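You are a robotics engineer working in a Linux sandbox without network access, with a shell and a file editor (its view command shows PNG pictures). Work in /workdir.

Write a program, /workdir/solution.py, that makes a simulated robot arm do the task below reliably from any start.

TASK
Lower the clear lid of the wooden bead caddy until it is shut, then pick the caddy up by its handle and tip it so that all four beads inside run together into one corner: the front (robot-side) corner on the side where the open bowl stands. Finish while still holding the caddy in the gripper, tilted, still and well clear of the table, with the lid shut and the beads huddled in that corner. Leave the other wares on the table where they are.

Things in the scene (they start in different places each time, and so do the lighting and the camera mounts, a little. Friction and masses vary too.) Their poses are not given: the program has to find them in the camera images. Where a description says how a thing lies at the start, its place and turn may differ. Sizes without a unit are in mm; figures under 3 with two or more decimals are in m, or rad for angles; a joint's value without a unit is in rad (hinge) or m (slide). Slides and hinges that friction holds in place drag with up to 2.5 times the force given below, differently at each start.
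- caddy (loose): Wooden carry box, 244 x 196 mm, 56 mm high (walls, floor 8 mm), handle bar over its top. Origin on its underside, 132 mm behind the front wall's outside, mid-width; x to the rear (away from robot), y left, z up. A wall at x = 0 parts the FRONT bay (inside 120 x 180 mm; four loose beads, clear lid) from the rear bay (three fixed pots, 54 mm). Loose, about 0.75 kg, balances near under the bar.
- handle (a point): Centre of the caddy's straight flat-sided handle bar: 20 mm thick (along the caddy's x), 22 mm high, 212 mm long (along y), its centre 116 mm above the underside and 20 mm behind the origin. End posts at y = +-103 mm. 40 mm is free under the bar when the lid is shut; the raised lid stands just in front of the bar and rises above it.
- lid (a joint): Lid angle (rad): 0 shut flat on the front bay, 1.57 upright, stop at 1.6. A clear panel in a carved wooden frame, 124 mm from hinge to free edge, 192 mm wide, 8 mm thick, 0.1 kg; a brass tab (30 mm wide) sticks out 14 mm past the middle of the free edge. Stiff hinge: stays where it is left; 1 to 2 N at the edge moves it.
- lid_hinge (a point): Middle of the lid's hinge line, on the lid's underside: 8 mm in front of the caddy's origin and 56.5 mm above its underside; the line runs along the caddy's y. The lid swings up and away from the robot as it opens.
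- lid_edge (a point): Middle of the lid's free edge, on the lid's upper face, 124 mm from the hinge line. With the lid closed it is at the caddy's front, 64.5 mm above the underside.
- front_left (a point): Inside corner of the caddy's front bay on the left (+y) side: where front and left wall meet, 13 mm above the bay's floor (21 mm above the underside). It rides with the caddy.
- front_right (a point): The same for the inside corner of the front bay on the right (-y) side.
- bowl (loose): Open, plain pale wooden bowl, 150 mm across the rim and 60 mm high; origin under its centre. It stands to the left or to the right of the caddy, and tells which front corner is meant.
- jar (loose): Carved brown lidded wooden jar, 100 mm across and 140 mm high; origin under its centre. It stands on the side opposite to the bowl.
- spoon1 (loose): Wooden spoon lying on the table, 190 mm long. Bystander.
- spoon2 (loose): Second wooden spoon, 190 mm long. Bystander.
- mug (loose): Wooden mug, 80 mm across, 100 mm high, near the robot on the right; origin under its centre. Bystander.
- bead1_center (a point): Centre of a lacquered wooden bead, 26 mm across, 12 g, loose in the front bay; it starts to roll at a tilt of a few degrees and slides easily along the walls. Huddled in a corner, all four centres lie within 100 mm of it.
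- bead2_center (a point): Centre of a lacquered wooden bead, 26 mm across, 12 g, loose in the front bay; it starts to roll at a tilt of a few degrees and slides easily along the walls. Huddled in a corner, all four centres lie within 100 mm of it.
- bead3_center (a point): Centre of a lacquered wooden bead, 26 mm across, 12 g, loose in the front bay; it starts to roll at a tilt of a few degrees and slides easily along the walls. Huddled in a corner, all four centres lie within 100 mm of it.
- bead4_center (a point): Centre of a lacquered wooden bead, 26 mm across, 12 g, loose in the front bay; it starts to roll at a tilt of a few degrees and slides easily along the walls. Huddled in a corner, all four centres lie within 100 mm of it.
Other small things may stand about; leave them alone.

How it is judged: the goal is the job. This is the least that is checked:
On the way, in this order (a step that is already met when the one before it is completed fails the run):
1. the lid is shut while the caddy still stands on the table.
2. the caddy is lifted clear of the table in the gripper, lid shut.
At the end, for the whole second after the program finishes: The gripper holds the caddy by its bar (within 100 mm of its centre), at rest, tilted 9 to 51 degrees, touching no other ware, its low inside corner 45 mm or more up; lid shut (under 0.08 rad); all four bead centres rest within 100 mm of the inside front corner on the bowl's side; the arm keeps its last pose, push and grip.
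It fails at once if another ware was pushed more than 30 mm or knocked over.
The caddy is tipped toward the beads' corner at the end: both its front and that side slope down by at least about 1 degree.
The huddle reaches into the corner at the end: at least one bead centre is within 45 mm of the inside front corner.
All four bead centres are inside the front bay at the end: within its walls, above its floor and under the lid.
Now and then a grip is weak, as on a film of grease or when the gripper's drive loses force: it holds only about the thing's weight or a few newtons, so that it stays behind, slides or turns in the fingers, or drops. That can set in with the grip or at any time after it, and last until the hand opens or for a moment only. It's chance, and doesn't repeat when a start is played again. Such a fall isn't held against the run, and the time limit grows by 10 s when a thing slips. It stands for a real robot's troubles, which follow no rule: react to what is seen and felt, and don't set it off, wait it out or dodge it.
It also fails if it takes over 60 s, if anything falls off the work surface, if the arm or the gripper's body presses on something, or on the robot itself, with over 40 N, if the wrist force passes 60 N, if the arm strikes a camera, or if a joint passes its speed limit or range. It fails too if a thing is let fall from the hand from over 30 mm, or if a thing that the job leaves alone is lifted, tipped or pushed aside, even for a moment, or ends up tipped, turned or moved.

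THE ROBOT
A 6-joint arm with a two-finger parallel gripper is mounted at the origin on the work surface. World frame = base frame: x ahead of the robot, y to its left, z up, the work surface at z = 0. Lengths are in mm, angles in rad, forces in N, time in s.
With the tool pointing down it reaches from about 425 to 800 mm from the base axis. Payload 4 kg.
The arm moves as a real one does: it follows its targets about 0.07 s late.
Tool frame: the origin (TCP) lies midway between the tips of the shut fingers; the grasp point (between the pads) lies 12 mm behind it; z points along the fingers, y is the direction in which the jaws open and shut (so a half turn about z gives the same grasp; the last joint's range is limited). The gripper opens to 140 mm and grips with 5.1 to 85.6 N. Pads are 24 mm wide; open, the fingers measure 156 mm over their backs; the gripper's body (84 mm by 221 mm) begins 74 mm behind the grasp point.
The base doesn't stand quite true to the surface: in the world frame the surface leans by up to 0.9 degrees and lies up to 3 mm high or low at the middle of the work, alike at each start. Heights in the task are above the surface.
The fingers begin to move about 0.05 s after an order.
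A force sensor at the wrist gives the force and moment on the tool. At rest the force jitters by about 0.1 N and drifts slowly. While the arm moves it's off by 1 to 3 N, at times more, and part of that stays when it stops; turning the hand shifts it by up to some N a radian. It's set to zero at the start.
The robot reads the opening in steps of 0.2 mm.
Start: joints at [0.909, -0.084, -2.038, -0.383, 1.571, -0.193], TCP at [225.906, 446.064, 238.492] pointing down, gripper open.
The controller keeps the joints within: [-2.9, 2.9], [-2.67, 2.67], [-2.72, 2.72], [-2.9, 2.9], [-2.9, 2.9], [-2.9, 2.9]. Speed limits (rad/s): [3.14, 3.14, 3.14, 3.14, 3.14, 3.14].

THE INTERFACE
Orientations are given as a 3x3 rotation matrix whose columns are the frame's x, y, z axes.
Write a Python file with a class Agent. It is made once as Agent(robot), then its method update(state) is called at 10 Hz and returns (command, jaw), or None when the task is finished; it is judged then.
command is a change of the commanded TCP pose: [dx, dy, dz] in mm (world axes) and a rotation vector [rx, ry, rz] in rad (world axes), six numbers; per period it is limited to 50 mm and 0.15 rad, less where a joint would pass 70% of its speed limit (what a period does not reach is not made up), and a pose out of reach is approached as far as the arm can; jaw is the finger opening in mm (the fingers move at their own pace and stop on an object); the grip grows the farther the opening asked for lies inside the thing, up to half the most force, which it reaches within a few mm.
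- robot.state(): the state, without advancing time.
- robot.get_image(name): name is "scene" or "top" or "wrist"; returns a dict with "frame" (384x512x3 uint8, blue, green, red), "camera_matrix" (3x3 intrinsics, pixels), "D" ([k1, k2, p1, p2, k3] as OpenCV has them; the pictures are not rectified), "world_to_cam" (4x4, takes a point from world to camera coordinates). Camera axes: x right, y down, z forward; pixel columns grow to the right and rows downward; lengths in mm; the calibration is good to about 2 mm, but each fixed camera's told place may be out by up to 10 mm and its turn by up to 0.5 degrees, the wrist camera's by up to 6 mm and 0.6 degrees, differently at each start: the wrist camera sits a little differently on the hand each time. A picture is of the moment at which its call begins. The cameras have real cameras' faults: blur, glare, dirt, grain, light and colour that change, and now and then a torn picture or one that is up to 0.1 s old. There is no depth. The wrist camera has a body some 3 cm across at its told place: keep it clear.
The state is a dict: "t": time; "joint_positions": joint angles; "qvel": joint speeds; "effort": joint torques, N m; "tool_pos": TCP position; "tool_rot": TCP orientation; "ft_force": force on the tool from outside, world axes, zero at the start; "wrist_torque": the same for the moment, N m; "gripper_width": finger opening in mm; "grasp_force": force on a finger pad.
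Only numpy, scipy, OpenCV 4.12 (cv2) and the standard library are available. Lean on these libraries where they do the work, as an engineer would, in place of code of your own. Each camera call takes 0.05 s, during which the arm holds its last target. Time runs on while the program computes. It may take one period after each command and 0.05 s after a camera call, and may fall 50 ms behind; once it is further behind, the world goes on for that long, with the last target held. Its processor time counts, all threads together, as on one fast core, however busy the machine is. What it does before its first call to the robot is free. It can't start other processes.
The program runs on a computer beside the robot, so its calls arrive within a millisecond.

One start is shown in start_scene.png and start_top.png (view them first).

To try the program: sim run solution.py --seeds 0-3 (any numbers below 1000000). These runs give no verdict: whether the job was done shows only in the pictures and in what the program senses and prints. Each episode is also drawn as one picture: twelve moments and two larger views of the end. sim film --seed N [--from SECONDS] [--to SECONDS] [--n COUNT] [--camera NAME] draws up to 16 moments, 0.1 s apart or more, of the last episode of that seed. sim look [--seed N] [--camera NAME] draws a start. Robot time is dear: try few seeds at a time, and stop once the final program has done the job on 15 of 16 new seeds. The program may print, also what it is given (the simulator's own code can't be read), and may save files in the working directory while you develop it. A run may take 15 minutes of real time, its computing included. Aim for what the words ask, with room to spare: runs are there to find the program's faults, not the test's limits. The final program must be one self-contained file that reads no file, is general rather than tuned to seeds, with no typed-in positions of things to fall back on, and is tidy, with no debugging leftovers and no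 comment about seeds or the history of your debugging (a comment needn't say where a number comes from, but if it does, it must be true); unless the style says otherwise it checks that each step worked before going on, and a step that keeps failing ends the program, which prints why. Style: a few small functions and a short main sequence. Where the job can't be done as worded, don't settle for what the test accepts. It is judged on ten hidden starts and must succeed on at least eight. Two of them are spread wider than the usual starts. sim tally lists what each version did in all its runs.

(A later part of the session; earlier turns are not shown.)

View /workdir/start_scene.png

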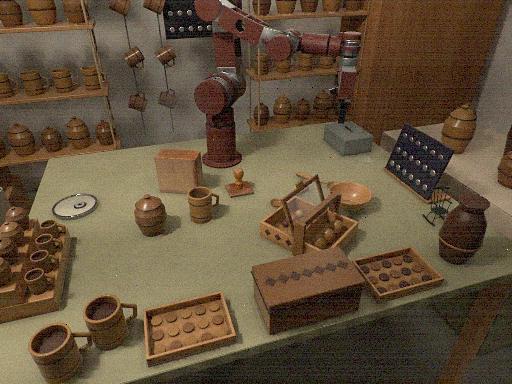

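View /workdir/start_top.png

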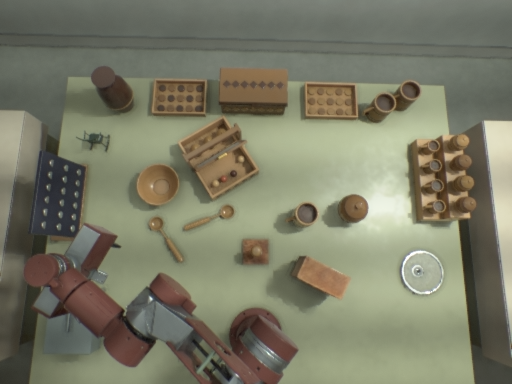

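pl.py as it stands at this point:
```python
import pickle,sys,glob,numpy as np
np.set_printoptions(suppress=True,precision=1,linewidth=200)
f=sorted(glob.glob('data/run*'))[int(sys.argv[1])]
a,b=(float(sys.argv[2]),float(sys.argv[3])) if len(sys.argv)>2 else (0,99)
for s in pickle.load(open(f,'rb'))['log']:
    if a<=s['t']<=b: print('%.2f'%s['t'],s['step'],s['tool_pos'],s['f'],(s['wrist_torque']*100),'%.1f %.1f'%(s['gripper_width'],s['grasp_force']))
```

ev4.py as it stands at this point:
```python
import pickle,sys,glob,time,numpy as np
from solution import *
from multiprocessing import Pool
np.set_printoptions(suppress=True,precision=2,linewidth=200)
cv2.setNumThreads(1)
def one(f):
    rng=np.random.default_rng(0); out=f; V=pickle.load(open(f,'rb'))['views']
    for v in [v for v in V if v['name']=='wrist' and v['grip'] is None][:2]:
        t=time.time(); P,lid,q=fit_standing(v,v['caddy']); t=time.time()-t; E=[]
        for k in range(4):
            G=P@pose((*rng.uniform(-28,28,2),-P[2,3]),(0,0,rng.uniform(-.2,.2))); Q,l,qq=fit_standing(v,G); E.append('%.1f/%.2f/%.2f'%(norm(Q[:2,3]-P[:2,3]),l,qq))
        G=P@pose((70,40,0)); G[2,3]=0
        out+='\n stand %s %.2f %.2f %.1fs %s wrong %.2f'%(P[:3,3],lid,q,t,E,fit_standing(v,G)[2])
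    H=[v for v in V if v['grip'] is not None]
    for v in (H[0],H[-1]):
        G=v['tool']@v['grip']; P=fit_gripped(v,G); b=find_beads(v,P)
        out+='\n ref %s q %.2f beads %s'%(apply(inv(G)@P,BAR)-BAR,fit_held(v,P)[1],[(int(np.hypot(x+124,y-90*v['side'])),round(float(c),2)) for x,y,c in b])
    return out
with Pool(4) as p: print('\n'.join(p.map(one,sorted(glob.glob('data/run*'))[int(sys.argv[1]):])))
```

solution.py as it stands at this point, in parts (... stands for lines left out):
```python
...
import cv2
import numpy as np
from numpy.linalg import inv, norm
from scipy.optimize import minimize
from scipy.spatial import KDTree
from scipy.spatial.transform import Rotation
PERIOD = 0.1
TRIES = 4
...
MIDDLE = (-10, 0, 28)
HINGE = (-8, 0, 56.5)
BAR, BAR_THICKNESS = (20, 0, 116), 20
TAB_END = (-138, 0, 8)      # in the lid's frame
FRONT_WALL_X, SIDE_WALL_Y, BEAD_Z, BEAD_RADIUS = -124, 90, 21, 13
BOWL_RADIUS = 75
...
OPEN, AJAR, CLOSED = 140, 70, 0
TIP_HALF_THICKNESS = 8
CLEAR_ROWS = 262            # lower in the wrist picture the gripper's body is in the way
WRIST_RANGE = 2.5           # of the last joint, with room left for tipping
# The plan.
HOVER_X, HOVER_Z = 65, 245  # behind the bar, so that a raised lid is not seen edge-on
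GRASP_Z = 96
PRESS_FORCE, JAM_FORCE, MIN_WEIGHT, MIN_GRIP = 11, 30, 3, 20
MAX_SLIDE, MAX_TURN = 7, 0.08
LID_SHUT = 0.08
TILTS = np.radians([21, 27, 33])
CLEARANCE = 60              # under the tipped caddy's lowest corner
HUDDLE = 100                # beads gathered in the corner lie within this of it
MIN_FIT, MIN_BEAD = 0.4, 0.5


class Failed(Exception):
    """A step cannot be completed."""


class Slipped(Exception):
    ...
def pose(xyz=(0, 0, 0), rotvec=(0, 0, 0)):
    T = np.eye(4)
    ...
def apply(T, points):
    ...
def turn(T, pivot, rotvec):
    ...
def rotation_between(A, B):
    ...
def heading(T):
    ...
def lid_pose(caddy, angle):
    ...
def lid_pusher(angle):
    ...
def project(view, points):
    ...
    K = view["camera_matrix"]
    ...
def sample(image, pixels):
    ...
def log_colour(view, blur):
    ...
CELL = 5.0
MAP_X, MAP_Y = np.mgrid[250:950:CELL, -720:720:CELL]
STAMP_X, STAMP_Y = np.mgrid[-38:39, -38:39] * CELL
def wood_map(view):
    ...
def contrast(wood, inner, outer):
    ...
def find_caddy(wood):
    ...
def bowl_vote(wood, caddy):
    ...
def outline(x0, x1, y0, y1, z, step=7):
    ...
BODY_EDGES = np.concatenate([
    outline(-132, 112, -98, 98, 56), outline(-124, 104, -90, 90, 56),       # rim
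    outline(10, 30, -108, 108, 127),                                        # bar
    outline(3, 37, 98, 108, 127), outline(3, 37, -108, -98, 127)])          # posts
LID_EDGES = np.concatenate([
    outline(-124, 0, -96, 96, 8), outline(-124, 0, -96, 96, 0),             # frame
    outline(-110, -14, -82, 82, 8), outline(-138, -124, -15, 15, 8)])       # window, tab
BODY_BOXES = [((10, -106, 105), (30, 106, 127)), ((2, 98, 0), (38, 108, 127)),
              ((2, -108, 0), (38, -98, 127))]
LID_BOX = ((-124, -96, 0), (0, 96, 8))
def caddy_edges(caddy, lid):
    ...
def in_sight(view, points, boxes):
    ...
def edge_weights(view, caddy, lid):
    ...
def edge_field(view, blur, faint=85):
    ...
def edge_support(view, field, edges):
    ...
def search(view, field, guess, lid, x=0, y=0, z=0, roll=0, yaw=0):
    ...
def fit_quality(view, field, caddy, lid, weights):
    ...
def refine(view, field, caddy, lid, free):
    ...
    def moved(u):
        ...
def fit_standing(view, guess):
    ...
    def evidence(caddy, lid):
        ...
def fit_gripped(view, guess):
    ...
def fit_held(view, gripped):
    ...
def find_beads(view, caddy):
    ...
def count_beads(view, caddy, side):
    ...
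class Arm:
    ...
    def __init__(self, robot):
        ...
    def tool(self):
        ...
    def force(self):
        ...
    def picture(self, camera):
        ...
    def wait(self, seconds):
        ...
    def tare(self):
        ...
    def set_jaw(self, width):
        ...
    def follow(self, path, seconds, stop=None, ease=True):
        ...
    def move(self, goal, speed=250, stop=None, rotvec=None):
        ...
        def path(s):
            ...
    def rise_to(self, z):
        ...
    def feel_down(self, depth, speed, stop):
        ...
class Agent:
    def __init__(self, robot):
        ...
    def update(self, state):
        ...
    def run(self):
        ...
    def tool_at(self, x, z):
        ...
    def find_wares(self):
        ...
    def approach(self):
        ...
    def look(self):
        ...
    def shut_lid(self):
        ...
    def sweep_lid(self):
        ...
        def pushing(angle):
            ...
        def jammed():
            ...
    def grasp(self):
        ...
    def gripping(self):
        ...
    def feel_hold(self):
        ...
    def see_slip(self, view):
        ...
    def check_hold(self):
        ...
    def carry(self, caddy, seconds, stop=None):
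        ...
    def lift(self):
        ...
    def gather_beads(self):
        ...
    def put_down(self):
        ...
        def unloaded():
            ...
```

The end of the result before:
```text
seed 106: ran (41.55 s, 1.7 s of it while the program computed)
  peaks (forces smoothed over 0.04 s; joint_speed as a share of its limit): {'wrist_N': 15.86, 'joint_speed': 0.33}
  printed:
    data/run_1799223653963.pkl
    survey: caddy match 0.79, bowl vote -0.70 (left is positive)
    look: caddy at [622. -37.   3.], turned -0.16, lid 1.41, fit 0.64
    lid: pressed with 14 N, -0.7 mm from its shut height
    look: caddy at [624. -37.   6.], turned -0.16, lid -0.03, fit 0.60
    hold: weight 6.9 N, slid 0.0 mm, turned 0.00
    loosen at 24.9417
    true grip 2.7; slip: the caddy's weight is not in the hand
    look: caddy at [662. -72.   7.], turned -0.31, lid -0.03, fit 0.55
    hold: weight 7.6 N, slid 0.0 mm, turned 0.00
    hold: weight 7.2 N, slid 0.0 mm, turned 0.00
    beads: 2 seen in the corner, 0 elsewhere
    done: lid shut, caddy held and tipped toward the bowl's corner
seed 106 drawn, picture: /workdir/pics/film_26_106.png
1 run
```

```bash
cd /workdir; python3 pl.py -1 24.8 26.3 | cut -d' ' -f1,3-;  sim film --seed 106 --from 24.9 --to 26.0 --n 12
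```

View /workdir/pics/film_26_106.png

```text
24.84 [632.1 -48.6 168.7] [ 0.5  0.1 -6.9] [-45.3  39.7  -1.4] 19.6 42.8
24.94 [630.6 -49.8 175.8] [ 0.3 -0.7 -7.1] [-53.1  50.9   1.3] 19.6 42.8
25.04 [629.1 -50.8 182.7] [ 0.  -0.1 -6.4] [-54.9  55.1   0.3] 19.6 42.0
25.14 [627.7 -51.9 189.2] [ 0.2 -0.2 -6.4] [-56.5  57.3  -0.9] 20.1 42.0
25.24 [626.7 -52.5 195.6] [ 0.8 -0.  -5.5] [-35.5  55.   -0.2] 20.1 42.0
25.34 [625.3 -53.6 200.5] [-0.7 -0.9 -5.3] [-50.3  75.6  -0.5] 20.1 42.0
25.44 [625.5 -54.4 207.1] [ 0.5 -0.1  0.1] [-29.9  37.3  -2.3] 19.8 42.0
25.54 [625.2 -55.3 211.8] [ 0.5 -0.5  1.2] [-30.4  35.5  -0.7] 19.8 42.0
25.64 [623.5 -55.5 212.2] [-0.3 -0.3  0.8] [-33.1  42.1   0.3] 19.8 42.0
25.74 [623.  -55.6 213.1] [-0.2  0.   0.1] [-32.8  40.5  -1.7] 19.8 42.0
25.84 [622.7 -55.5 213.1] [-0.3 -0.1 -0.1] [-33.1  40.9  -0.8] 19.8 42.0
25.94 [622.7 -55.5 213. ] [-0.1  0.   0.1] [-32.   40.9  -1.2] 19.8 42.0
26.04 [622.7 -55.5 212.9] [-0.4 -0.2  0.2] [-32.9  40.   -0.6] 19.8 42.0
26.14 [622.6 -55.5 212.9] [-0.3 -0.  -0. ] [-32.5  40.4  -0.5] 19.8 42.0
26.24 [622.6 -55.5 212.8] [-0.4  0.1  0. ] [-32.6  40.8   0.3] 19.8 42.0
picture: /workdir/pics/part_1_106.png
```

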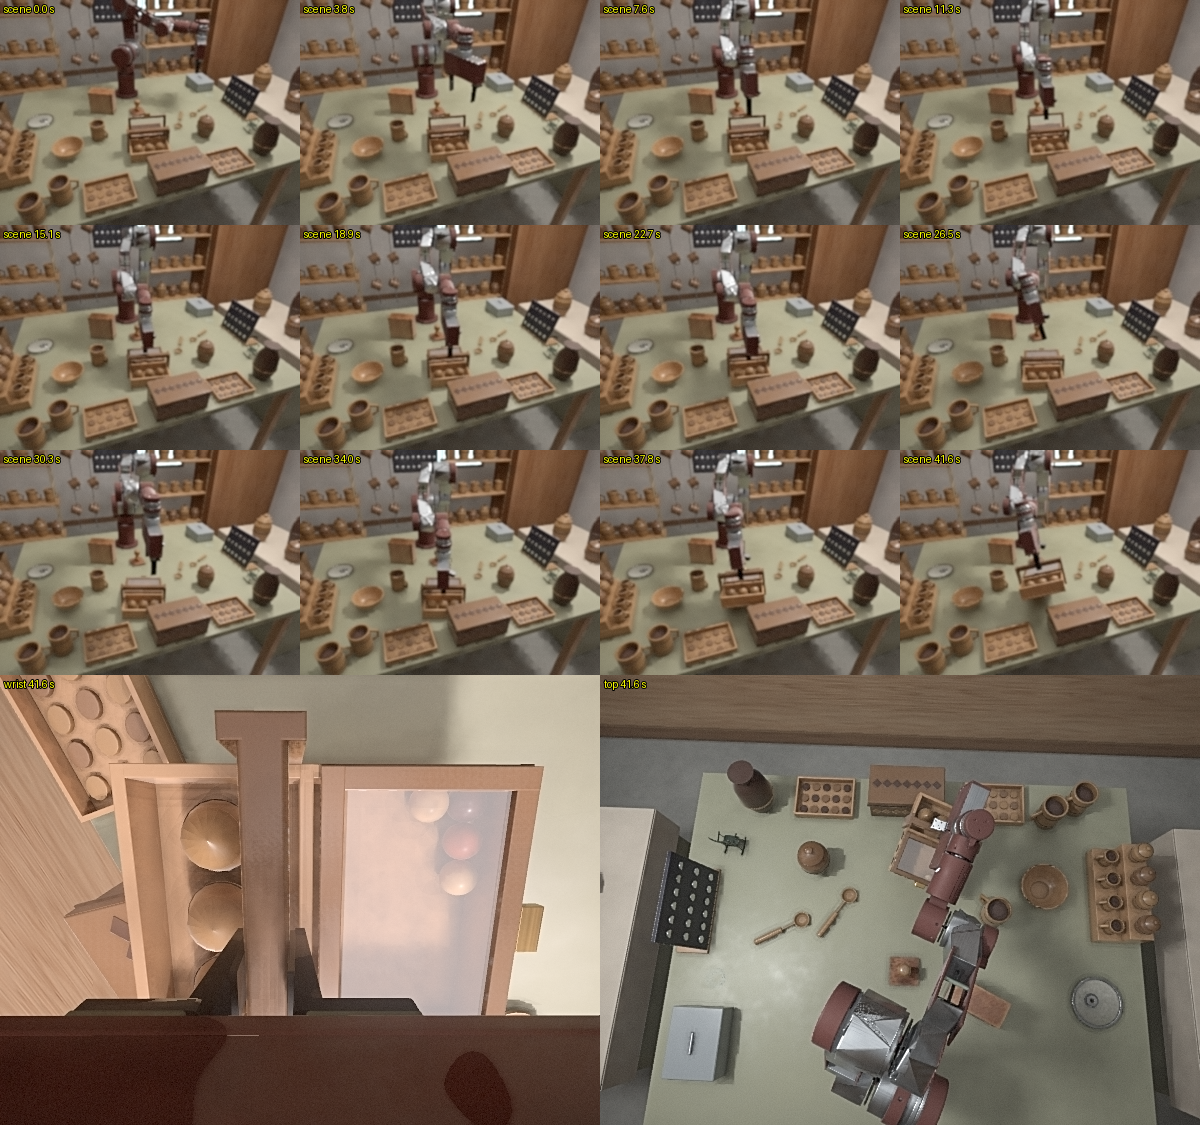

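```bash
cd /workdir; sed -i 's/^CLEARANCE = 60 /CLEARANCE = 55 /; s/MIN_BEAD = 0.4, 0.5/MIN_BEAD = 0.4, 0.45/' solution.py; mk(){ (cat solution.py tail.py tail2.py; echo "STEP,AFTER,JAW,LONG=$2") > $1; }
mk devA.py "'gather',21,19.93,0.25"; sim run devA.py --seeds 109; python3 pl.py -1 | grep put_down | cut -d' ' -f1,3- | awk 'NR%3==0'; cat solution.py; awk 'length>100' solution.py
```

```text
seed 109: ran (45.22 s, 1.92 s of it while the program computed)
  peaks (forces smoothed over 0.04 s; joint_speed as a share of its limit): {'wrist_N': 16.61, 'joint_speed': 0.34}
  printed:
    data/run_1799223773488.pkl
    survey: caddy match 0.82, bowl vote -0.77 (left is positive)
    look: caddy at [540. -15.   1.], turned -0.08, lid 1.52, fit 0.64
    lid: pressed with 15 N, -1.9 mm from its shut height
    look: caddy at [541. -15.  -1.], turned -0.08, lid 0.01, fit 0.60
    hold: weight 7.2 N, slid 0.0 mm, turned 0.00
    loosen at 26.0333
    true grip 3.6; hold: weight 6.9 N, slid 8.8 mm, turned 0.18
    slip: the caddy has moved between the fingers
    look: caddy at [538. -15.  -0.], turned -0.08, lid -0.01, fit 0.60
    hold: weight 7.1 N, slid 0.0 mm, turned 0.00
    hold: weight 7.0 N, slid 0.0 mm, turned 0.00
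    beads: 2 seen in the corner, 0 elsewhere
    done: lid shut, caddy held and tipped toward the bowl's corner
seed 109 drawn, picture: /workdir/pics/film_27_109.png
1 run
27.53 [541.4 -33.3 207.7] [ 0.7 -0.1 -6.8] [-75.7  76.5   0.6] 19.8 42.0
28.13 [541.7 -33.3 206.9] [ 0.9 -0.4 -6.4] [-77.4  75.4  -0.6] 19.8 42.0
28.43 [544.  -30.7 196.5] [ 0.4 -0.1 -6.6] [-73.2  67.7  -2.2] 19.8 42.0
28.73 [547.8 -26.6 179.8] [ 0.3 -0.7 -7. ] [-71.6  51.4   0.1] 19.8 42.0
29.03 [552.2 -21.8 159.8] [ 0.3 -0.9 -6.9] [-65.2  30.8  -1.2] 19.8 42.0
29.33 [556.5 -17.3 140.1] [ 0.2  0.9 -7.6] [-59.1  11.3   0.2] 19.8 42.0
29.63 [559.7 -13.6 124.5] [ 0.  -0.4 -7.7] [-54.7  -2.4  -0.9] 19.8 42.0
29.93 [561.2 -12.  116.9] [ 0.4 -0.2 -7.1] [-53.7 -11.2  -0.4] 19.8 42.0
30.23 [561.3 -11.9 116.8] [ 0.4 -0.5 -7.2] [-53.4 -12.8  -0.5] 19.8 42.0
30.53 [561.4 -12.  113.2] [ 0.8 -0.2 -6.7] [-53.4 -12.8  -0.7] 19.8 42.0
30.83 [561.3 -12.  108.6] [ 0.3 -0.8 -7. ] [-56.  -11.4  -0.5] 19.8 42.0
31.13 [561.4 -12.  104.2] [ 0.  -0.2 -5.3] [-61.  -18.2   1.4] 19.8 42.0
31.43 [563.7 -12.6 102.5] [-2.   0.   5.9] [-46.1 -29.6   1.1] 19.8 42.0
31.73 [561.4 -11.8  98.8] [ 0.4 -0.5 -0.3] [-29.3   3.7   0.4] 64.3 0.0
32.03 [561.3 -11.9  98.7] [ 0.3 -0.5 -0.1] [-29.1   1.6  -1.8] 70.0 0.0
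32.33 [559.5 -11.7  98.7] [-0.2 -0.2 -1.6] [-32.7   9.1   0.4] 70.0 0.0
32.63 [560.4 -11.7 148.8] [-1.  -0.1 -0.5] [-28.4   1.3  -0.9] 70.0 0.0
32.93 [562.1 -12.  203.8] [1.2 0.2 2.2] [-23.   -2.   -0.9] 70.0 0.0
"""Shut the bead caddy's lid, lift the caddy by its bar and tip the beads toward the bowl.

The fixed cameras give the caddy's rough place and the bowl's side. A wire frame fitted to wrist
pictures gives the caddy's pose and lid angle, on the table and in the hand. Poses are 4x4
matrices (mm, rad). Arm actions are generators that yield one command per control period.
"""
import cv2
import numpy as np
from numpy.linalg import inv, norm
from scipy.optimize import minimize
from scipy.spatial import KDTree
from scipy.spatial.transform import Rotation

PERIOD = 0.1
TRIES = 4

# The caddy, in its own frame.
MIDDLE = (-10, 0, 28)
HINGE = (-8, 0, 56.5)
BAR, BAR_THICKNESS = (20, 0, 116), 20
TAB_END = (-138, 0, 8)      # in the lid's frame
FRONT_WALL_X, SIDE_WALL_Y, BEAD_Z, BEAD_RADIUS = -124, 90, 21, 13
BOWL_RADIUS = 75

# The hand.
OPEN, AJAR, CLOSED = 140, 70, 0
TIP_HALF_THICKNESS = 8
CLEAR_ROWS = 262            # lower in the wrist picture the gripper's body is in the way
WRIST_RANGE = 2.5           # of the last joint, with room left for tipping

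# The plan.
HOVER_X, HOVER_Z = 65, 245  # behind the bar, so that a raised lid is not seen edge-on
GRASP_Z = 96
PRESS_FORCE, JAM_FORCE, MIN_WEIGHT, MIN_GRIP = 11, 30, 3, 20
MAX_SLIDE, MAX_TURN = 7, 0.08
LID_SHUT = 0.08
TILTS = np.radians([21, 27, 33])
CLEARANCE = 55              # under the tipped caddy's lowest corner
HUDDLE = 100                # beads gathered in the corner lie within this of it
MIN_FIT, MIN_BEAD = 0.4, 0.45


class Failed(Exception):
    """A step cannot be completed."""


class Slipped(Exception):
    """The grip on the bar gave way."""


# ---------------------------------------------------------------- geometry

def pose(xyz=(0, 0, 0), rotvec=(0, 0, 0)):
    T = np.eye(4)
    T[:3, :3], T[:3, 3] = Rotation.from_rotvec(rotvec).as_matrix(), xyz
    return T


def apply(T, points):
    return np.asarray(points, float) @ T[:3, :3].T + T[:3, 3]


def turn(T, pivot, rotvec):
    """T turned about a point of its own frame."""
    return T @ pose(pivot, rotvec) @ pose(-np.asarray(pivot))


def rotation_between(A, B):
    return Rotation.from_matrix(B[:3, :3] @ A[:3, :3].T).as_rotvec()


def heading(T):
    return np.arctan2(T[1, 0], T[0, 0])


def lid_pose(caddy, angle):
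    return caddy @ pose(HINGE, (0, angle, 0))


def lid_pusher(angle):
    """Where the shut fingers push the lid at this angle, as a pose in the caddy's frame.

    A level push on the upright lid would drag the caddy along. So the fingers lean over the
    tab and slide down it as they go, which presses the caddy onto the table.
    """
    lean = np.interp(angle, [0.2, 1.35], [0, 0.33])
    overlap = np.interp(angle, [0.5, 0.9, 1.35, 1.62, 1.8], [52, 44, 32, 13, 2])
    slope = min(angle, np.pi / 2 - lean)
    contact = apply(lid_pose(np.eye(4), angle), TAB_END)
    tip = contact + overlap * np.array([np.cos(slope), 0, -np.sin(slope)])
    return pose(tip, (0, -lean, 0)) @ pose((TIP_HALF_THICKNESS, 0, 0))


def project(view, points):
    """Pixels of world points (cv2.projectPoints is too slow for whole pose searches)."""
    p = apply(view["world_to_cam"], points)
    x, y = p[..., 0] / p[..., 2], p[..., 1] / p[..., 2]
    k1, k2, p1, p2, k3 = view["D"]
    r = x * x + y * y
    radial = 1 + r * (k1 + r * (k2 + r * k3))
    K = view["camera_matrix"]
    u = K[0, 0] * (x * radial + 2 * p1 * x * y + p2 * (r + 2 * x * x)) + K[0, 2]
    v = K[1, 1] * (y * radial + 2 * p2 * x * y + p1 * (r + 2 * y * y)) + K[1, 2]
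    return np.stack([u, v], -1).astype(np.float32)


def sample(image, pixels):
    values = cv2.remap(image, np.ascontiguousarray(pixels.reshape(-1, pixels.shape[-2], 2)),
                       None, cv2.INTER_LINEAR)
    return values.reshape(pixels.shape[:-1] + image.shape[2:])


def log_colour(view, blur):
    return np.log(cv2.GaussianBlur(view["frame"].astype(np.float32), (0, 0), blur) + 10)


# ---------------------------------------------------------------- fixed cameras

CELL = 5.0
MAP_X, MAP_Y = np.mgrid[250:950:CELL, -720:720:CELL]
STAMP_X, STAMP_Y = np.mgrid[-38:39, -38:39] * CELL


def wood_map(view):
    """The picture laid flat at rim height: 1 on wood, 0 on the table."""
    redness = sample(log_colour(view, 1) @ np.float32([-0.2, -0.8, 1]),
                     project(view, np.dstack([MAP_X, MAP_Y, np.full_like(MAP_X, 55)])))
    table, wares = np.percentile(redness, [40, 90])
    return np.clip((redness - table) / (0.45 * (wares - table)), 0, 1)


def contrast(wood, inner, outer):
    """At each place, how much more wood lies under the inner stamp than under the outer."""
    return cv2.filter2D(wood, -1, inner / inner.sum() - outer / outer.sum(),
                        borderType=cv2.BORDER_CONSTANT)


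def find_caddy(wood):
    """Rough pose of the caddy, and the score of the match."""
    reachable = (np.hypot(MAP_X, MAP_Y) < 800) & (abs(MAP_Y) < 450)
    matches = []
    for yaw in np.radians(np.arange(-75, 76, 5)):
        c, s = np.cos(yaw), np.sin(yaw)
        # Walls and posts seen in perspective make the silhouette larger than the footprint.
        d = np.maximum(abs(c * STAMP_X + s * STAMP_Y) - 134, abs(c * STAMP_Y - s * STAMP_X) - 104)
        score = contrast(wood, (-40 < d) & (d < 0), (0 < d) & (d < 24)) * reachable
        matches.append((score.max(), MAP_X.flat[score.argmax()], MAP_Y.flat[score.argmax()], yaw))
    score, x, y, yaw = max(matches)
    return pose((x, y, 0), (0, 0, yaw)) @ pose((-MIDDLE[0], 0, 0)), score


def bowl_vote(wood, caddy):
    """How much better a bowl-sized wooden disc fits left of the caddy than right of it."""
    d = np.hypot(STAMP_X, STAMP_Y) - BOWL_RADIUS
    sector = np.round(np.arctan2(STAMP_Y, STAMP_X) * 6 / np.pi) % 12
    arcs = [contrast(wood, (-16 < d) & (d < 0) & (sector == k), (0 < d) & (d < 16) & (sector == k))
            for k in range(12)]
    score = np.sort(arcs, 0)[2:7].mean(0)       # the weaker arcs, bar two that touch a neighbour
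    dx, dy = MAP_X - caddy[0, 3], MAP_Y - caddy[1, 3]
    score *= (np.hypot(dx, dy) > 170) & (MAP_X < 830)
    return score[dy > 100].max() - score[dy < -100].max()


# ---------------------------------------------------------------- wrist camera

def outline(x0, x1, y0, y1, z, step=7):
    """Edge elements round a level rectangle; each is a point and a second one 1 mm along."""
    corners = np.array([[x0, y0, z], [x1, y0, z], [x1, y1, z], [x0, y1, z]], float)
    elements = []
    for a, b in zip(corners, np.roll(corners, -1, 0)):
        n = max(1, round(norm(b - a) / step))
        points = a + np.outer((np.arange(n) + 0.5) / n, b - a)
        elements.append(np.stack([points, points + (b - a) / norm(b - a)], 1))
    return np.concatenate(elements)


BODY_EDGES = np.concatenate([
    outline(-132, 112, -98, 98, 56), outline(-124, 104, -90, 90, 56),       # rim
    outline(10, 30, -108, 108, 127),                                        # bar
    outline(3, 37, 98, 108, 127), outline(3, 37, -108, -98, 127)])          # posts
LID_EDGES = np.concatenate([
    outline(-124, 0, -96, 96, 8), outline(-124, 0, -96, 96, 0),             # frame
    outline(-110, -14, -82, 82, 8), outline(-138, -124, -15, 15, 8)])       # window, tab
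BODY_BOXES = [((10, -106, 105), (30, 106, 127)), ((2, 98, 0), (38, 108, 127)),
              ((2, -108, 0), (38, -98, 127))]
LID_BOX = ((-124, -96, 0), (0, 96, 8))


def caddy_edges(caddy, lid):
    return np.concatenate([apply(caddy, BODY_EDGES), apply(lid_pose(caddy, lid), LID_EDGES)])


def in_sight(view, points, boxes):
    """Which points are hidden neither by the hand nor by the (pose, low, high) boxes."""
    eye, gap = inv(view["world_to_cam"])[:3, 3], view["width"] / 2
    fingers = [(view["tool"], (-14, y, -90), (14, y + 18, 2)) for y in (gap - 2, -gap - 16)]
    seen = project(view, points)[:, 1] < CLEAR_ROWS
    for T, low, high in boxes + fingers:
        start = apply(inv(T), eye)
        ray = apply(inv(T), points) - start + 1e-9
        a, b = (low - start) / ray, (high - start) / ray
        enter, leave = np.minimum(a, b).max(1), np.maximum(a, b).min(1)
        seen &= (enter > leave) | (enter > 0.99)
    return seen


def edge_weights(view, caddy, lid):
    """0 for hidden edge elements; those that crowd one spot of the picture share their weight."""
    boxes = [(caddy, *box) for box in BODY_BOXES] + [(lid_pose(caddy, lid), *LID_BOX)]
    points = caddy_edges(caddy, lid)[:, 0]
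    seen = in_sight(view, points, boxes)
    pixels = project(view, points[seen])
    weights = np.zeros(len(points))
    weights[seen] = 1 / KDTree(pixels).query_ball_point(pixels, 3.5, return_length=True)
    return weights


def edge_field(view, blur, faint=85):
    """Doubled-angle direction of the colour gradient, of length near 1 on any clear edge."""
    channels = cv2.transform(log_colour(view, blur),
                             np.float32([[0.3, 0.4, 0.3], [0, -2, 2], [-0.7, 0.7, 0]]))
    gx, gy = cv2.Sobel(channels, -1, 1, 0), cv2.Sobel(channels, -1, 0, 1)
    xx, xy, yy = (cv2.transform(g, np.ones((1, 3))) for g in (gx * gx, gx * gy, gy * gy))
    energy = xx + yy
    return np.dstack([yy - xx, -2 * xy]) / (energy + np.percentile(energy, faint) + 1e-9)[..., None]


def edge_support(view, field, edges):
    """How well the picture shows each edge element, from -1 to 1."""
    pixels = project(view, edges)
    du, dv = np.moveaxis(pixels[..., 1, :] - pixels[..., 0, :], -1, 0)
    f = sample(field, pixels[..., 0, :])
    return (f[..., 0] * (du * du - dv * dv) + f[..., 1] * 2 * du * dv) / (du * du + dv * dv + 1e-9)


def search(view, field, guess, lid, x=0, y=0, z=0, roll=0, yaw=0):
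    """The best pose on a grid of shifts from the guess and turns (degrees) about the bar.

    With lid None the lid's angle is unknown and its edges are left out.
    """
    grid = np.array(np.meshgrid(x, y, z, roll, 0, yaw)).reshape(6, -1).T
    turns = Rotation.from_rotvec(grid[:, 3:], degrees=True).as_matrix()
    if lid is None:
        edges = BODY_EDGES[edge_weights(view, guess, np.pi / 2)[:len(BODY_EDGES)] > 0][::2]
    else:
        edges = caddy_edges(np.eye(4), lid)[edge_weights(view, guess, lid) > 0][::2]
    placed = (edges.reshape(-1, 3) - BAR) @ turns.swapaxes(1, 2) + BAR + grid[:, None, :3]
    support = edge_support(view, field, apply(guess, placed).reshape(len(grid), *edges.shape))
    best = grid[support.mean(1).argmax()]
    return turn(guess @ pose(best[:3]), BAR, np.radians(best[3:]))


def fit_quality(view, field, caddy, lid, weights):
    return np.average(edge_support(view, field, caddy_edges(caddy, lid)), weights=weights + 1e-9)


def refine(view, field, caddy, lid, free):
    """Polish the listed ones of x, y, z, roll, pitch, yaw, lid. Returns caddy, lid, quality."""
    weights = edge_weights(view, caddy, lid)
    steps = np.diag([3, 3, 4, 0.03, 0.03, 0.02, 0.03])[free]

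    def moved(u):
        d = u @ steps
        return turn(caddy @ pose(d[:3]), BAR, d[3:6]), lid + d[6]

    simplex = np.vstack([np.zeros(len(free)), np.eye(len(free))])
    best = minimize(lambda u: -fit_quality(view, field, *moved(u), weights), simplex[0],
                    method="Nelder-Mead",
                    options=dict(initial_simplex=simplex, xatol=0.08, fatol=1e-3, maxfev=400))
    return *moved(best.x), -best.fun


def fit_standing(view, guess):
    """Pose, lid angle and fit quality of a caddy that stands near the guess."""
    field, wide, near = edge_field(view, 1.2), range(-40, 41, 4), np.arange(-10.5, 11, 1.5)
    caddy = search(view, edge_field(view, 2), guess, None, x=wide, y=wide, yaw=range(-15, 16, 3))
    caddy = search(view, field, caddy, None, x=near, y=near, z=(-5, 0, 5), yaw=(-2, -1, 0, 1, 2))

    def evidence(caddy, lid):
        weights = edge_weights(view, caddy, lid)
        return (fit_quality(view, field, caddy, lid, weights) - 0.25) * weights.sum()

    raised = max(np.arange(0.1, 1.63, 0.025), key=lambda lid: evidence(caddy, lid))
    return max((refine(view, field, caddy, lid, [0, 1, 2, 5, 6]) for lid in (0, raised)),
               key=lambda fit: evidence(*fit[:2]))


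def fit_gripped(view, guess):
    """Pose of the shut caddy that has just been gripped on the table."""
    field, near = edge_field(view, 1.5), np.arange(-9, 10, 1.0)
    caddy = search(view, field, guess, 0, x=near, y=near, z=range(-10, 9, 2))
    return refine(view, field, caddy, 0, [0, 1, 2, 3, 4, 5])[0]


def fit_held(view, gripped):
    """Pose and fit quality of the shut caddy, which may have slid or swung between the pads."""
    field = edge_field(view, 1.5)
    caddy = search(view, field, gripped, 0, y=range(-12, 13, 2), z=range(-28, 3, 2),
                   roll=range(-24, 25, 2))
    caddy, _, quality = refine(view, field, caddy, 0, [1, 2, 3])
    unmoved = fit_quality(view, field, gripped, 0, edge_weights(view, gripped, 0))
    return (caddy, quality) if quality > unmoved + 0.08 else (gripped, unmoved)


def find_beads(view, caddy):
    """The four most bead-like discs behind the shut lid: (x, y) in the caddy and clarity."""
    x, y = np.mgrid[-114:-13:2, -80:81:2].reshape(2, -1)
    centres = apply(caddy, np.c_[x, y, np.full(len(x), BEAD_Z)])
    eye = inv(view["world_to_cam"])[:3, 3]
    ray = (centres - eye) / norm(centres - eye, axis=1, keepdims=True)
    across = np.cross(ray, caddy[:3, 0])
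    across /= norm(across, axis=1, keepdims=True)
    phase = np.linspace(0, 2 * np.pi, 24, endpoint=False)[:, None, None] + [[-0.02], [0.02]]
    rims = centres[:, None, None] + BEAD_RADIUS * (
        np.cos(phase) * across[:, None, None] + np.sin(phase) * np.cross(ray, across)[:, None, None])
    window = project(view, apply(caddy, outline(-114, -27, -79, 79, 64)[:, 0]))
    mask = cv2.fillConvexPoly(np.zeros(view["frame"].shape[:2], np.float32),
                              window.round().astype(np.int32), 1)
    mask[CLEAR_ROWS:] = 0
    clarity = edge_support(view, edge_field(view, 1.5, 50) * mask[..., None], rims).mean(1)
    beads = []
    for _ in range(4):
        i = clarity.argmax()
        beads.append((x[i], y[i], clarity[i]))
        clarity[np.hypot(x - x[i], y - y[i]) < 1.7 * BEAD_RADIUS] = -1
    return np.array(beads)


def count_beads(view, caddy, side):
    """How many beads are clearly seen in the corner, and how many away from it."""
    x, y, clarity = find_beads(view, caddy).T
    near = np.hypot(x - FRONT_WALL_X, y - side * SIDE_WALL_Y) < HUDDLE
    return np.sum(near & (clarity > MIN_BEAD)), np.sum(~near & (clarity > MIN_BEAD))


# ---------------------------------------------------------------- the arm

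class Arm:
    """Sensing and smooth motion."""

    def __init__(self, robot):
        self.robot, self.state, self.jaw = robot, None, OPEN
        self.zero = np.zeros(3)

    @property
    def tool(self):
        T = pose(self.state["tool_pos"])
        T[:3, :3] = self.state["tool_rot"]
        return T

    @property
    def force(self):
        return self.state["ft_force"] - self.zero

    def picture(self, camera):
        """The median of three frames, against grain and torn pictures."""
        views = [self.robot.get_image(camera) for _ in range(3)]
        a, b, c = (view["frame"] for view in views)
        frame = np.maximum(np.minimum(a, b), np.minimum(np.maximum(a, b), c))
        return dict(views[1], frame=frame, tool=self.tool, width=self.state["gripper_width"])

    def wait(self, seconds):
        for _ in range(round(seconds / PERIOD)):
            yield np.zeros(6)

    def tare(self):
        readings = []
        for command in self.wait(0.3):
            yield command
            readings.append(self.state["ft_force"])
        self.zero = np.mean(readings, 0)

    def set_jaw(self, width):
        self.jaw = width
        for _ in range(30):
            before = self.state["gripper_width"]
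            yield from self.wait(0.2)
            if abs(self.state["gripper_width"] - before) < 0.5:
                return

    def follow(self, path, seconds, stop=None, ease=True):
        """Trace path(0..1) from where the arm is. Returns True if stop() ended it early."""
        u = np.linspace(0, 1, int(np.ceil(seconds / PERIOD)) + 1)
        poses = [path(s) for s in (u * u * (3 - 2 * u) if ease else u)]
        for A, B in zip(poses, poses[1:]):
            yield np.r_[B[:3, 3] - A[:3, 3], rotation_between(A, B)]
            if stop and stop():
                return True
        for command in self.wait(0.3):
            yield command
            if stop and stop():
                return True
        return False

    def move(self, goal, speed=250, stop=None, rotvec=None):
        start = self.tool
        shift = goal[:3, 3] - start[:3, 3]
        rotvec = rotation_between(start, goal) if rotvec is None else rotvec

        def path(s):
            T = pose(rotvec=s * rotvec) @ start
            T[:3, 3] = start[:3, 3] + s * shift
            return T

        seconds = 1.5 * max(norm(shift) / speed, norm(rotvec[:2]) / 0.45, abs(rotvec[2]) / 1.3, 0.3)
        return (yield from self.follow(path, seconds, stop))

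    def rise_to(self, z):
        yield from self.move(pose((0, 0, max(z - self.tool[2, 3], 0))) @ self.tool)

    def feel_down(self, depth, speed, stop):
        return (yield from self.follow(lambda s: pose((0, 0, -depth * s)), depth / speed, stop,
                                       ease=False))


# ---------------------------------------------------------------- the job

class Agent:
    def __init__(self, robot):
        self.arm = Arm(robot)
        self.caddy = None       # last known pose on the table
        self.grip = None        # the caddy's pose in the tool frame while it is held
        self.seen_grip = None   # the same as the wrist camera saw it, mounting error included
        self.side = 0           # the bowl's side: +1 left, -1 right
        self.hand = None        # tool pointing down with the jaws across the bar, caddy frame
        self.steps = self.run()

    def update(self, state):
        self.arm.state = state
        try:
            return next(self.steps), self.arm.jaw
        except StopIteration:
            print("done: lid shut, caddy held and tipped toward the bowl's corner")
        except Failed as why:
            print(f"giving up: {why}")
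        return None

    def run(self):
        yield from self.find_wares()
        yield from self.approach()
        yield from self.look()
        yield from self.shut_lid()
        for _ in range(TRIES):
            try:
                yield from self.grasp()
                yield from self.lift()
                yield from self.gather_beads()
                return
            except Slipped as why:
                print(f"slip: {why}")
            yield from self.put_down()
            if (yield from self.look()) > LID_SHUT:
                yield from self.shut_lid()
        raise Failed("the caddy keeps slipping")

    def tool_at(self, x, z):
        return self.caddy @ pose((x, 0, z)) @ self.hand

    def find_wares(self):
        for _ in range(TRIES):
            top, scene = (wood_map(self.arm.picture(name)) for name in ("top", "scene"))
            self.caddy, match = find_caddy(top)
            vote = bowl_vote(top, self.caddy) + 0.5 * bowl_vote(scene, self.caddy)
            print(f"survey: caddy match {match:.2f}, bowl vote {vote:+.2f} (left is positive)")
            if match > 0.35 and abs(vote) > 0.05:
                self.side = 1 if vote > 0 else -1
                return
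            yield from self.arm.wait(0.5)
        raise Failed("the fixed cameras do not show the caddy and the bowl clearly")

    def approach(self):
        """Go over the caddy, with the wrist camera on the bowl's side if the last joint allows."""
        arm = self.arm
        yield from arm.wait(0.3)
        yield from arm.rise_to(HOVER_Z + 30)
        joints, start = arm.state["joint_positions"], arm.tool
        swing = np.arctan2(*self.caddy[1::-1, 3]) - np.arctan2(*start[1::-1, 3])
        for camera_side in (self.side, -self.side):
            spin = heading(self.caddy) + camera_side * np.pi / 2 - heading(start)
            if abs(joints[5] + swing - spin) < WRIST_RANGE:
                break
        self.hand = pose(rotvec=(0, 0, camera_side * np.pi / 2)) @ pose(rotvec=(np.pi, 0, 0))
        yield from arm.move(self.tool_at(HOVER_X, HOVER_Z + 30), 400,
                            rotvec=np.array([0, 0, spin]))

    def look(self):
        """Measure the standing caddy from above and return its lid angle."""
        self.arm.jaw = OPEN
        for dx, dy in ((0, 0), (-20, 0), (-65, 0), (0, 65), (0, -65), (65, 0)):
            guess = self.caddy @ pose((dx, dy, 0))
            yield from self.arm.move(guess @ pose((HOVER_X, 0, HOVER_Z)) @ self.hand)
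            caddy, lid, quality = fit_standing(self.arm.picture("wrist"), guess)
            print(f"look: caddy at {caddy[:3, 3].round()}, turned {heading(caddy):.2f}, "
                  f"lid {lid:.2f}, fit {quality:.2f}")
            if quality > MIN_FIT:
                self.caddy = caddy
                self.caddy[2, 3] = 0    # the table's height is known better than the camera's
                return lid
        raise Failed("the wrist camera cannot find the caddy")

    def shut_lid(self):
        for _ in range(TRIES):
            seated = yield from self.sweep_lid()
            if (yield from self.look()) < (2 * LID_SHUT if seated else LID_SHUT / 2):
                return
        raise Failed("the lid does not shut")

    def sweep_lid(self):
        """Push the lid round its hinge with the fingertips. True if it was felt to seat."""
        arm, behind, nearly_shut = self.arm, 1.8, 0.12

        def pushing(angle):
            return self.caddy @ lid_pusher(angle) @ self.hand

        def jammed():
            return norm(arm.force) > JAM_FORCE

        arm.jaw = CLOSED
        yield from arm.move(pose((0, 0, 35)) @ pushing(behind))
        yield from arm.set_jaw(CLOSED)
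        yield from arm.tare()
        seated = False
        if not ((yield from arm.move(pushing(behind), 150, jammed)) or (yield from arm.follow(
                lambda s: pushing(behind + s * (nearly_shut - behind)), 4.5, jammed))):
            pressed = yield from arm.feel_down(28, 12, lambda: arm.force[2] > PRESS_FORCE)
            gap = arm.tool[2, 3] - pushing(0)[2, 3]
            seated = pressed and abs(gap) < 10
            print(f"lid: pressed with {arm.force[2]:.0f} N, {gap:.1f} mm from its shut height")
        yield from arm.rise_to(HOVER_Z - 40)
        return seated

    def grasp(self):
        arm = self.arm
        arm.jaw = AJAR
        yield from arm.move(self.tool_at(BAR[0], GRASP_Z + 55))
        yield from arm.tare()
        if (yield from arm.move(self.tool_at(BAR[0], GRASP_Z), 80,
                                lambda: arm.force[2] > PRESS_FORCE)):
            raise Slipped("a finger landed on something")
        yield from arm.set_jaw(BAR_THICKNESS + 14)
        yield from arm.tare()
        yield from arm.set_jaw(CLOSED)
        if not self.gripping():
            raise Slipped("the fingers did not close firmly on the bar")
        self.grip = inv(arm.tool) @ self.caddy
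        self.seen_grip = inv(arm.tool) @ fit_gripped(arm.picture("wrist"), self.caddy)

    def gripping(self):
        state = self.arm.state
        return abs(state["gripper_width"] - BAR_THICKNESS) < 4 and state["grasp_force"] > MIN_GRIP

    def feel_hold(self):
        if not self.gripping():
            raise Slipped("the fingers have lost their hold on the bar")
        if -self.arm.force[2] < MIN_WEIGHT:
            raise Slipped("the caddy's weight is not in the hand")

    def see_slip(self, view):
        """How the caddy has moved in its own frame since it was gripped; None if not seen."""
        gripped = view["tool"] @ self.seen_grip
        caddy, quality = fit_held(view, gripped)
        return inv(gripped) @ caddy if quality > MIN_FIT else None

    def check_hold(self):
        """Feel and see that the caddy is still as it was gripped. Returns the picture."""
        self.feel_hold()
        view = self.arm.picture("wrist")
        slip = self.see_slip(view)
        if slip is None:
            raise Slipped("the caddy is not seen in the hand")
        slid, turned = norm(apply(slip, BAR) - BAR), norm(rotation_between(np.eye(4), slip))
        print(f"hold: weight {-self.arm.force[2]:.1f} N, slid {slid:.1f} mm, turned {turned:.2f}")
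        if slid > MAX_SLIDE or turned > MAX_TURN:
            raise Slipped("the caddy has moved between the fingers")
        return view

    def carry(self, caddy, seconds, stop=None):
        """Bring the held caddy to a pose, its middle on a straight line."""
        start = self.arm.tool @ self.grip
        shift = apply(caddy, MIDDLE) - apply(start, MIDDLE)
        rotvec = start[:3, :3].T @ rotation_between(start, caddy)
        yield from self.arm.follow(
            lambda s: pose(s * shift) @ turn(start, MIDDLE, s * rotvec) @ inv(self.grip),
            seconds, stop)

    def lift(self):
        yield from self.carry(pose((0, 0, 20)) @ self.caddy, 1.0, lambda: not self.gripping())
        self.check_hold()

    def gather_beads(self):
        for tilt in TILTS:
            tipped = turn(self.caddy, MIDDLE, np.array([-self.side, -1, 0]) * tilt / np.sqrt(2))
            lowest = apply(tipped, (-132, self.side * 98, 0))[2]
            yield from self.carry(pose((0, 0, CLEARANCE - lowest)) @ tipped, 2.0,
                                  lambda: not self.gripping())
            self.feel_hold()
            yield from self.arm.wait(0.8)
            view = self.check_hold()
            gathered, strays = count_beads(view, view["tool"] @ self.seen_grip, self.side)
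            print(f"beads: {gathered} seen in the corner, {strays} elsewhere")
            if not strays:
                yield from self.arm.wait(PERIOD)
                self.feel_hold()
                return
        raise Failed("the beads do not all run into the corner")

    def put_down(self):
        """Set the caddy down level, if it is still between the fingers, and let go."""
        arm = self.arm

        def unloaded():
            return arm.force[2] > 1.5 or arm.state["gripper_width"] < BAR_THICKNESS / 2

        yield from arm.wait(0.3)
        if self.grip is not None and not unloaded():
            slip = self.see_slip(arm.picture("wrist"))
            self.grip = self.grip if slip is None else self.grip @ slip
            height = min((arm.tool @ self.grip)[2, 3], 12)
            yield from self.carry(pose((0, 0, height)) @ self.caddy, 2.0, unloaded)
            if not unloaded():
                yield from arm.feel_down(30, 15, unloaded)
        self.grip = None
        yield from arm.set_jaw(AJAR)
        yield from arm.rise_to(HOVER_Z - 40)
        np.cos(phase) * across[:, None, None] + np.sin(phase) * np.cross(ray, across)[:, None, None])
```

```bash
cd /workdir; python3 - <<'E'
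s=open('solution.py').read()
def rep(a,b):
    global s
    assert s.count(a)==1,a
    s=s.replace(a,b)
def between(a,b,new):
    global s
    i=s.index(a); j=s.index(b,i) if b else len(s); s=s[:i]+new+s[j:]
rep("LID_BOX = ((-124, -96, 0), (0, 96, 8))\n","LID_BOX = ((-124, -96, 0), (0, 96, 8))\nX, Y, Z, ROLL, PITCH, YAW, LID = range(7)\n")
rep("Polish the listed ones of x, y, z, roll, pitch, yaw, lid. Returns caddy, lid, quality.","Polish the free ones of X ... LID. Returns the caddy's pose, lid angle and fit quality.")
rep("lid + d[6]","lid + d[LID]")
rep("[0, 1, 2, 5, 6]","[X, Y, Z, YAW, LID]"); rep("[0, 1, 2, 3, 4, 5]","[X, Y, Z, ROLL, PITCH, YAW]"); rep("0, [1, 2, 3])","0, [Y, Z, ROLL])")
rep('''of length near 1 on any clear edge."""''','''of length near 1 on any clear edge.

    Gradients below the picture's percentile `faint` fade out.
    """''')
between("def find_beads","    window = project",'''def bead_outlines(view, centres):
    """Edge elements round the silhouette of a bead at each centre."""
    ray = centres - inv(view["world_to_cam"])[:3, 3]
    axes = np.linalg.svd(ray[:, None])[2][:, 1:]        # two unit vectors square to each ray
    phase = np.linspace(0, 2 * np.pi, 24, endpoint=False)[:, None] + (-0.02, 0.02)
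    circle = BEAD_RADIUS * np.stack([np.cos(phase), np.sin(phase)], -1)
    return centres[:, None, None] + circle @ axes[:, None]


def find_beads(view, caddy):
    """The four most bead-like discs behind the shut lid: (x, y) in the caddy and clarity."""
    x, y = np.mgrid[-114:-13:2, -80:81:2].reshape(2, -1)
    rims = bead_outlines(view, apply(caddy, np.c_[x, y, np.full(len(x), BEAD_Z)]))
''')
between("    def shut_lid","    def grasp",'''    def shut_lid(self):
        for _ in range(TRIES):
            seated = (yield from self.sweep_lid()) and (yield from self.press_lid())
            yield from self.arm.rise_to(HOVER_Z - 40)
            if (yield from self.look()) < (LID_SHUT if seated else LID_SHUT / 2):
                return
        raise Failed("the lid does not shut")

    def sweep_lid(self):
        """Push the lid round its hinge until it is nearly shut. False if something jams."""
        arm, behind, nearly_shut = self.arm, 1.8, 0.12

        def path(s):
            return self.caddy @ lid_pusher(behind + s * (nearly_shut - behind)) @ self.hand

        def jammed():
            return norm(arm.force) > JAM_FORCE

        arm.jaw = CLOSED
        yield from arm.move(pose((0, 0, 35)) @ path(0))
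        yield from arm.set_jaw(CLOSED)
        yield from arm.tare()
        if (yield from arm.move(path(0), 150, jammed)):
            return False
        return not (yield from arm.follow(path, 4.5, jammed))

    def press_lid(self):
        """Press the lid home. True if it was felt to seat at the right height."""
        arm = self.arm
        pressed = yield from arm.feel_down(28, 12, lambda: arm.force[2] > PRESS_FORCE)
        gap = arm.tool[2, 3] - lid_pusher(0)[2, 3]
        print(f"lid: pressed with {arm.force[2]:.0f} N, {gap:.1f} mm from its shut height")
        return pressed and abs(gap) < 6

''')
rep("""        self.caddy[2, 3] = 0 ""","""        self.caddy[2, 3] = 0 """)
rep("    def grasp(self):\n","    def grasp(self):\n        \"\"\"Grip the middle of the bar and note how the caddy sits in the hand.\"\"\"\n")
rep("    def gather_beads(self):\n","    def gather_beads(self):\n        \"\"\"Tip the caddy over its own footprint, further if a bead is seen to stay behind.\"\"\"\n")
rep("# the weaker arcs, bar two that touch a neighbour","# weak arcs, but two may be spoilt by a neighbour")
open('solution.py','w').write(s)
E
awk 'length>100' solution.py; OMP_NUM_THREADS=1 python3 ev4.py -4 | grep ref; python3 -c "
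import pickle,glob
for f in sorted(glob.glob('data/run*'))[-5:]:
    L=pickle.load(open(f,'rb'))['log']; l=min(L,key=lambda l:l['joint_positions'][2]); print(l['joint_positions'].round(2),l['step'],l['tool_pos'].round(), max(abs(l['joint_positions'][5]) for l in L))"; sim run solution.py --seeds 2000-2007
```

```text
 ref [-2.81  3.32 -1.6 ] q 0.63 beads [(117, 0.78), (56, 0.58), (113, 0.39), (141, 0.27)]
 ref [-1.96  2.3  -1.28] q 0.61 beads [(67, 0.26), (39, 0.24), (16, 0.1), (43, 0.08)]
 ref [ 0.24  0.14 -2.65] q 0.68 beads [(59, 0.76), (118, 0.72), (156, 0.31), (131, 0.3)]
 ref [ 0.12  0.7  -1.98] q 0.68 beads [(52, 0.57), (35, 0.5), (28, 0.23), (55, 0.2)]
 ref [0.77 0.04 3.79] q 0.57 beads [(125, 0.89), (78, 0.75), (116, 0.35), (154, 0.32)]
 ref [-0.79 -1.62 -5.11] q 0.55 beads [(43, 0.89), (69, 0.66), (41, 0.52), (18, 0.36)]
 ref [-5.94  0.84  0.78] q 0.67 beads [(92, 0.73), (54, 0.72), (66, 0.6), (141, 0.54)]
 ref [-6.73  0.97  1.98] q 0.61 beads [(67, 0.79), (43, 0.59), (40, 0.48), (15, 0.31)]
[-0.22  0.33 -2.18 -1.13  1.58  1.51] shut_lid/sweep_lid/follow [567. -28. 133.] 1.5224126460223266
[-0.15  0.23 -2.29 -1.12  1.68  0.99] shut_lid/sweep_lid/follow [535.  45. 137.] 1.1293769400968603
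[-0.15  0.35 -2.16 -1.12  1.59  1.47] shut_lid/sweep_lid/follow [573.  15. 133.] 1.5104568687055444
[-0.22  0.33 -2.18 -1.13  1.58  1.51] shut_lid/sweep_lid/follow [567. -28. 133.] 1.6240093699212879
[-0.24  0.13 -2.47 -1.19  1.6   1.42] shut_lid/sweep_lid/follow [481. -10. 129.] 1.45862903454142
seed 2000: ran (28.16 s, 1.01 s of it while the program computed)
  peaks (forces smoothed over 0.04 s; joint_speed as a share of its limit): {'wrist_N': 14.52, 'joint_speed': 0.32}
  printed:
    survey: caddy match 0.79, bowl vote -0.53 (left is positive)
    look: caddy at [601.  31.   4.], turned 0.22, lid 1.28, fit 0.70
    lid: pressed with 14 N, -0.9 mm from its shut height
    look: caddy at [601.  31.   4.], turned 0.22, lid 0.00, fit 0.67
    hold: weight 7.8 N, slid 0.0 mm, turned 0.00
    hold: weight 7.7 N, slid 0.0 mm, turned 0.00
    beads: 2 seen in the corner, 0 elsewhere
    done: lid shut, caddy held and tipped toward the bowl's corner
seed 2001: ran (27.43 s, 1.08 s of it while the program computed)
  peaks (forces smoothed over 0.04 s; joint_speed as a share of its limit): {'wrist_N': 14.89, 'joint_speed': 0.49}
  printed:
    survey: caddy match 0.71, bowl vote +0.72 (left is positive)
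    look: caddy at [599.  27.   5.], turned 0.68, lid 1.33, fit 0.60
    lid: pressed with 14 N, -0.8 mm from its shut height
    look: caddy at [601.  28.   2.], turned 0.67, lid -0.00, fit 0.64
    hold: weight 7.2 N, slid 0.0 mm, turned 0.00
    hold: weight 7.2 N, slid 0.0 mm, turned 0.00
    beads: 2 seen in the corner, 0 elsewhere
    done: lid shut, caddy held and tipped toward the bowl's corner
seed 2002: ran (27.51 s, 1.06 s of it while the program computed)
  peaks (forces smoothed over 0.04 s; joint_speed as a share of its limit): {'wrist_N': 14.1, 'joint_speed': 0.33}
  printed:
    survey: caddy match 0.47, bowl vote +0.60 (left is positive)
    look: caddy at [569.  55.   1.], turned -0.15, lid 1.32, fit 0.63
    lid: pressed with 13 N, -1.2 mm from its shut height
    look: caddy at [572.  54.  -0.], turned -0.16, lid -0.01, fit 0.66
    hold: weight 7.8 N, slid 0.0 mm, turned 0.00
    hold: weight 7.9 N, slid 0.0 mm, turned 0.00
    beads: 3 seen in the corner, 0 elsewhere
    done: lid shut, caddy held and tipped toward the bowl's corner
seed 2003: ran (28.53 s, 1.18 s of it while the program computed)
  peaks (forces smoothed over 0.04 s; joint_speed as a share of its limit): {'wrist_N': 14.46, 'joint_speed': 0.32}
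  printed:
    survey: caddy match 0.79, bowl vote -0.66 (left is positive)
    look: caddy at [615.  -3.  -4.], turned 0.03, lid 1.13, fit 0.62
    lid: pressed with 14 N, -0.8 mm from its shut height
    look: caddy at [617.  -3.  -2.], turned 0.03, lid -0.01, fit 0.65
    hold: weight 6.7 N, slid 0.0 mm, turned 0.00
    hold: weight 6.6 N, slid 0.0 mm, turned 0.00
    beads: 3 seen in the corner, 0 elsewhere
    done: lid shut, caddy held and tipped toward the bowl's corner
seed 2004: ran (28.64 s, 1.09 s of it while the program computed)
  peaks (forces smoothed over 0.04 s; joint_speed as a share of its limit): {'wrist_N': 15.28, 'joint_speed': 0.33}
  printed:
    survey: caddy match 0.77, bowl vote -0.66 (left is positive)
    look: caddy at [624. -82.  -3.], turned -0.21, lid 1.25, fit 0.69
    lid: pressed with 14 N, -0.8 mm from its shut height
    look: caddy at [625. -83.  -3.], turned -0.21, lid -0.04, fit 0.64
    hold: weight 7.5 N, slid 0.0 mm, turned 0.00
    hold: weight 7.7 N, slid 0.0 mm, turned 0.00
    beads: 0 seen in the corner, 0 elsewhere
    done: lid shut, caddy held and tipped toward the bowl's corner
seed 2005: ran (27.9 s, 1.15 s of it while the program computed)
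  peaks (forces smoothed over 0.04 s; joint_speed as a share of its limit): {'wrist_N': 16.12, 'joint_speed': 0.34}
  printed:
    survey: caddy match 0.77, bowl vote +0.38 (left is positive)
    look: caddy at [637.  -2.   1.], turned 0.19, lid 1.20, fit 0.64
    lid: pressed with 15 N, -0.5 mm from its shut height
    look: caddy at [639.  -2.   1.], turned 0.19, lid -0.02, fit 0.65
    hold: weight 8.2 N, slid 0.0 mm, turned 0.00
    hold: weight 8.9 N, slid 0.0 mm, turned 0.00
    beads: 4 seen in the corner, 0 elsewhere
    done: lid shut, caddy held and tipped toward the bowl's corner
seed 2006: ran (29.31 s, 1.31 s of it while the program computed)
  peaks (forces smoothed over 0.04 s; joint_speed as a share of its limit): {'wrist_N': 14.66, 'joint_speed': 0.31}
  printed:
    survey: caddy match 0.81, bowl vote -0.60 (left is positive)
    look: caddy at [590.  33.   2.], turned 0.25, lid 1.37, fit 0.39
    look: caddy at [589.  33.   2.], turned 0.25, lid 1.49, fit 0.41
    lid: pressed with 14 N, -1.1 mm from its shut height
    look: caddy at [591.  32.   3.], turned 0.25, lid -0.01, fit 0.43
    hold: weight 8.1 N, slid 0.0 mm, turned 0.00
    hold: weight 8.1 N, slid 0.0 mm, turned 0.00
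    beads: 0 seen in the corner, 0 elsewhere
    done: lid shut, caddy held and tipped toward the bowl's corner
seed 2007: ran (27.49 s, 0.94 s of it while the program computed)
  peaks (forces smoothed over 0.04 s; joint_speed as a share of its limit): {'wrist_N': 14.18, 'joint_speed': 0.4}
  printed:
    survey: caddy match 0.77, bowl vote +0.38 (left is positive)
    look: caddy at [619.  -2.  -3.], turned 0.36, lid 1.43, fit 0.55
    lid: pressed with 13 N, -0.7 mm from its shut height
    look: caddy at [619.  -1.  -1.], turned 0.36, lid -0.01, fit 0.54
    hold: weight 7.0 N, slid 0.0 mm, turned 0.00
    hold: weight 7.9 N, slid 0.0 mm, turned 0.00
    beads: 0 seen in the corner, 0 elsewhere
    done: lid shut, caddy held and tipped toward the bowl's corner
seed 2000 drawn, picture: /workdir/pics/film_35_2000.png
seed 2001 drawn, picture: /workdir/pics/film_35_2001.png
seed 2002 drawn, picture: /workdir/pics/film_35_2002.png
seed 2003 drawn, picture: /workdir/pics/film_35_2003.png
seed 2004 drawn, picture: /workdir/pics/film_35_2004.png
seed 2005 drawn, picture: /workdir/pics/film_35_2005.png
seed 2006 drawn, picture: /workdir/pics/film_35_2006.png
seed 2007 drawn, picture: /workdir/pics/film_35_2007.png
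8 run
```

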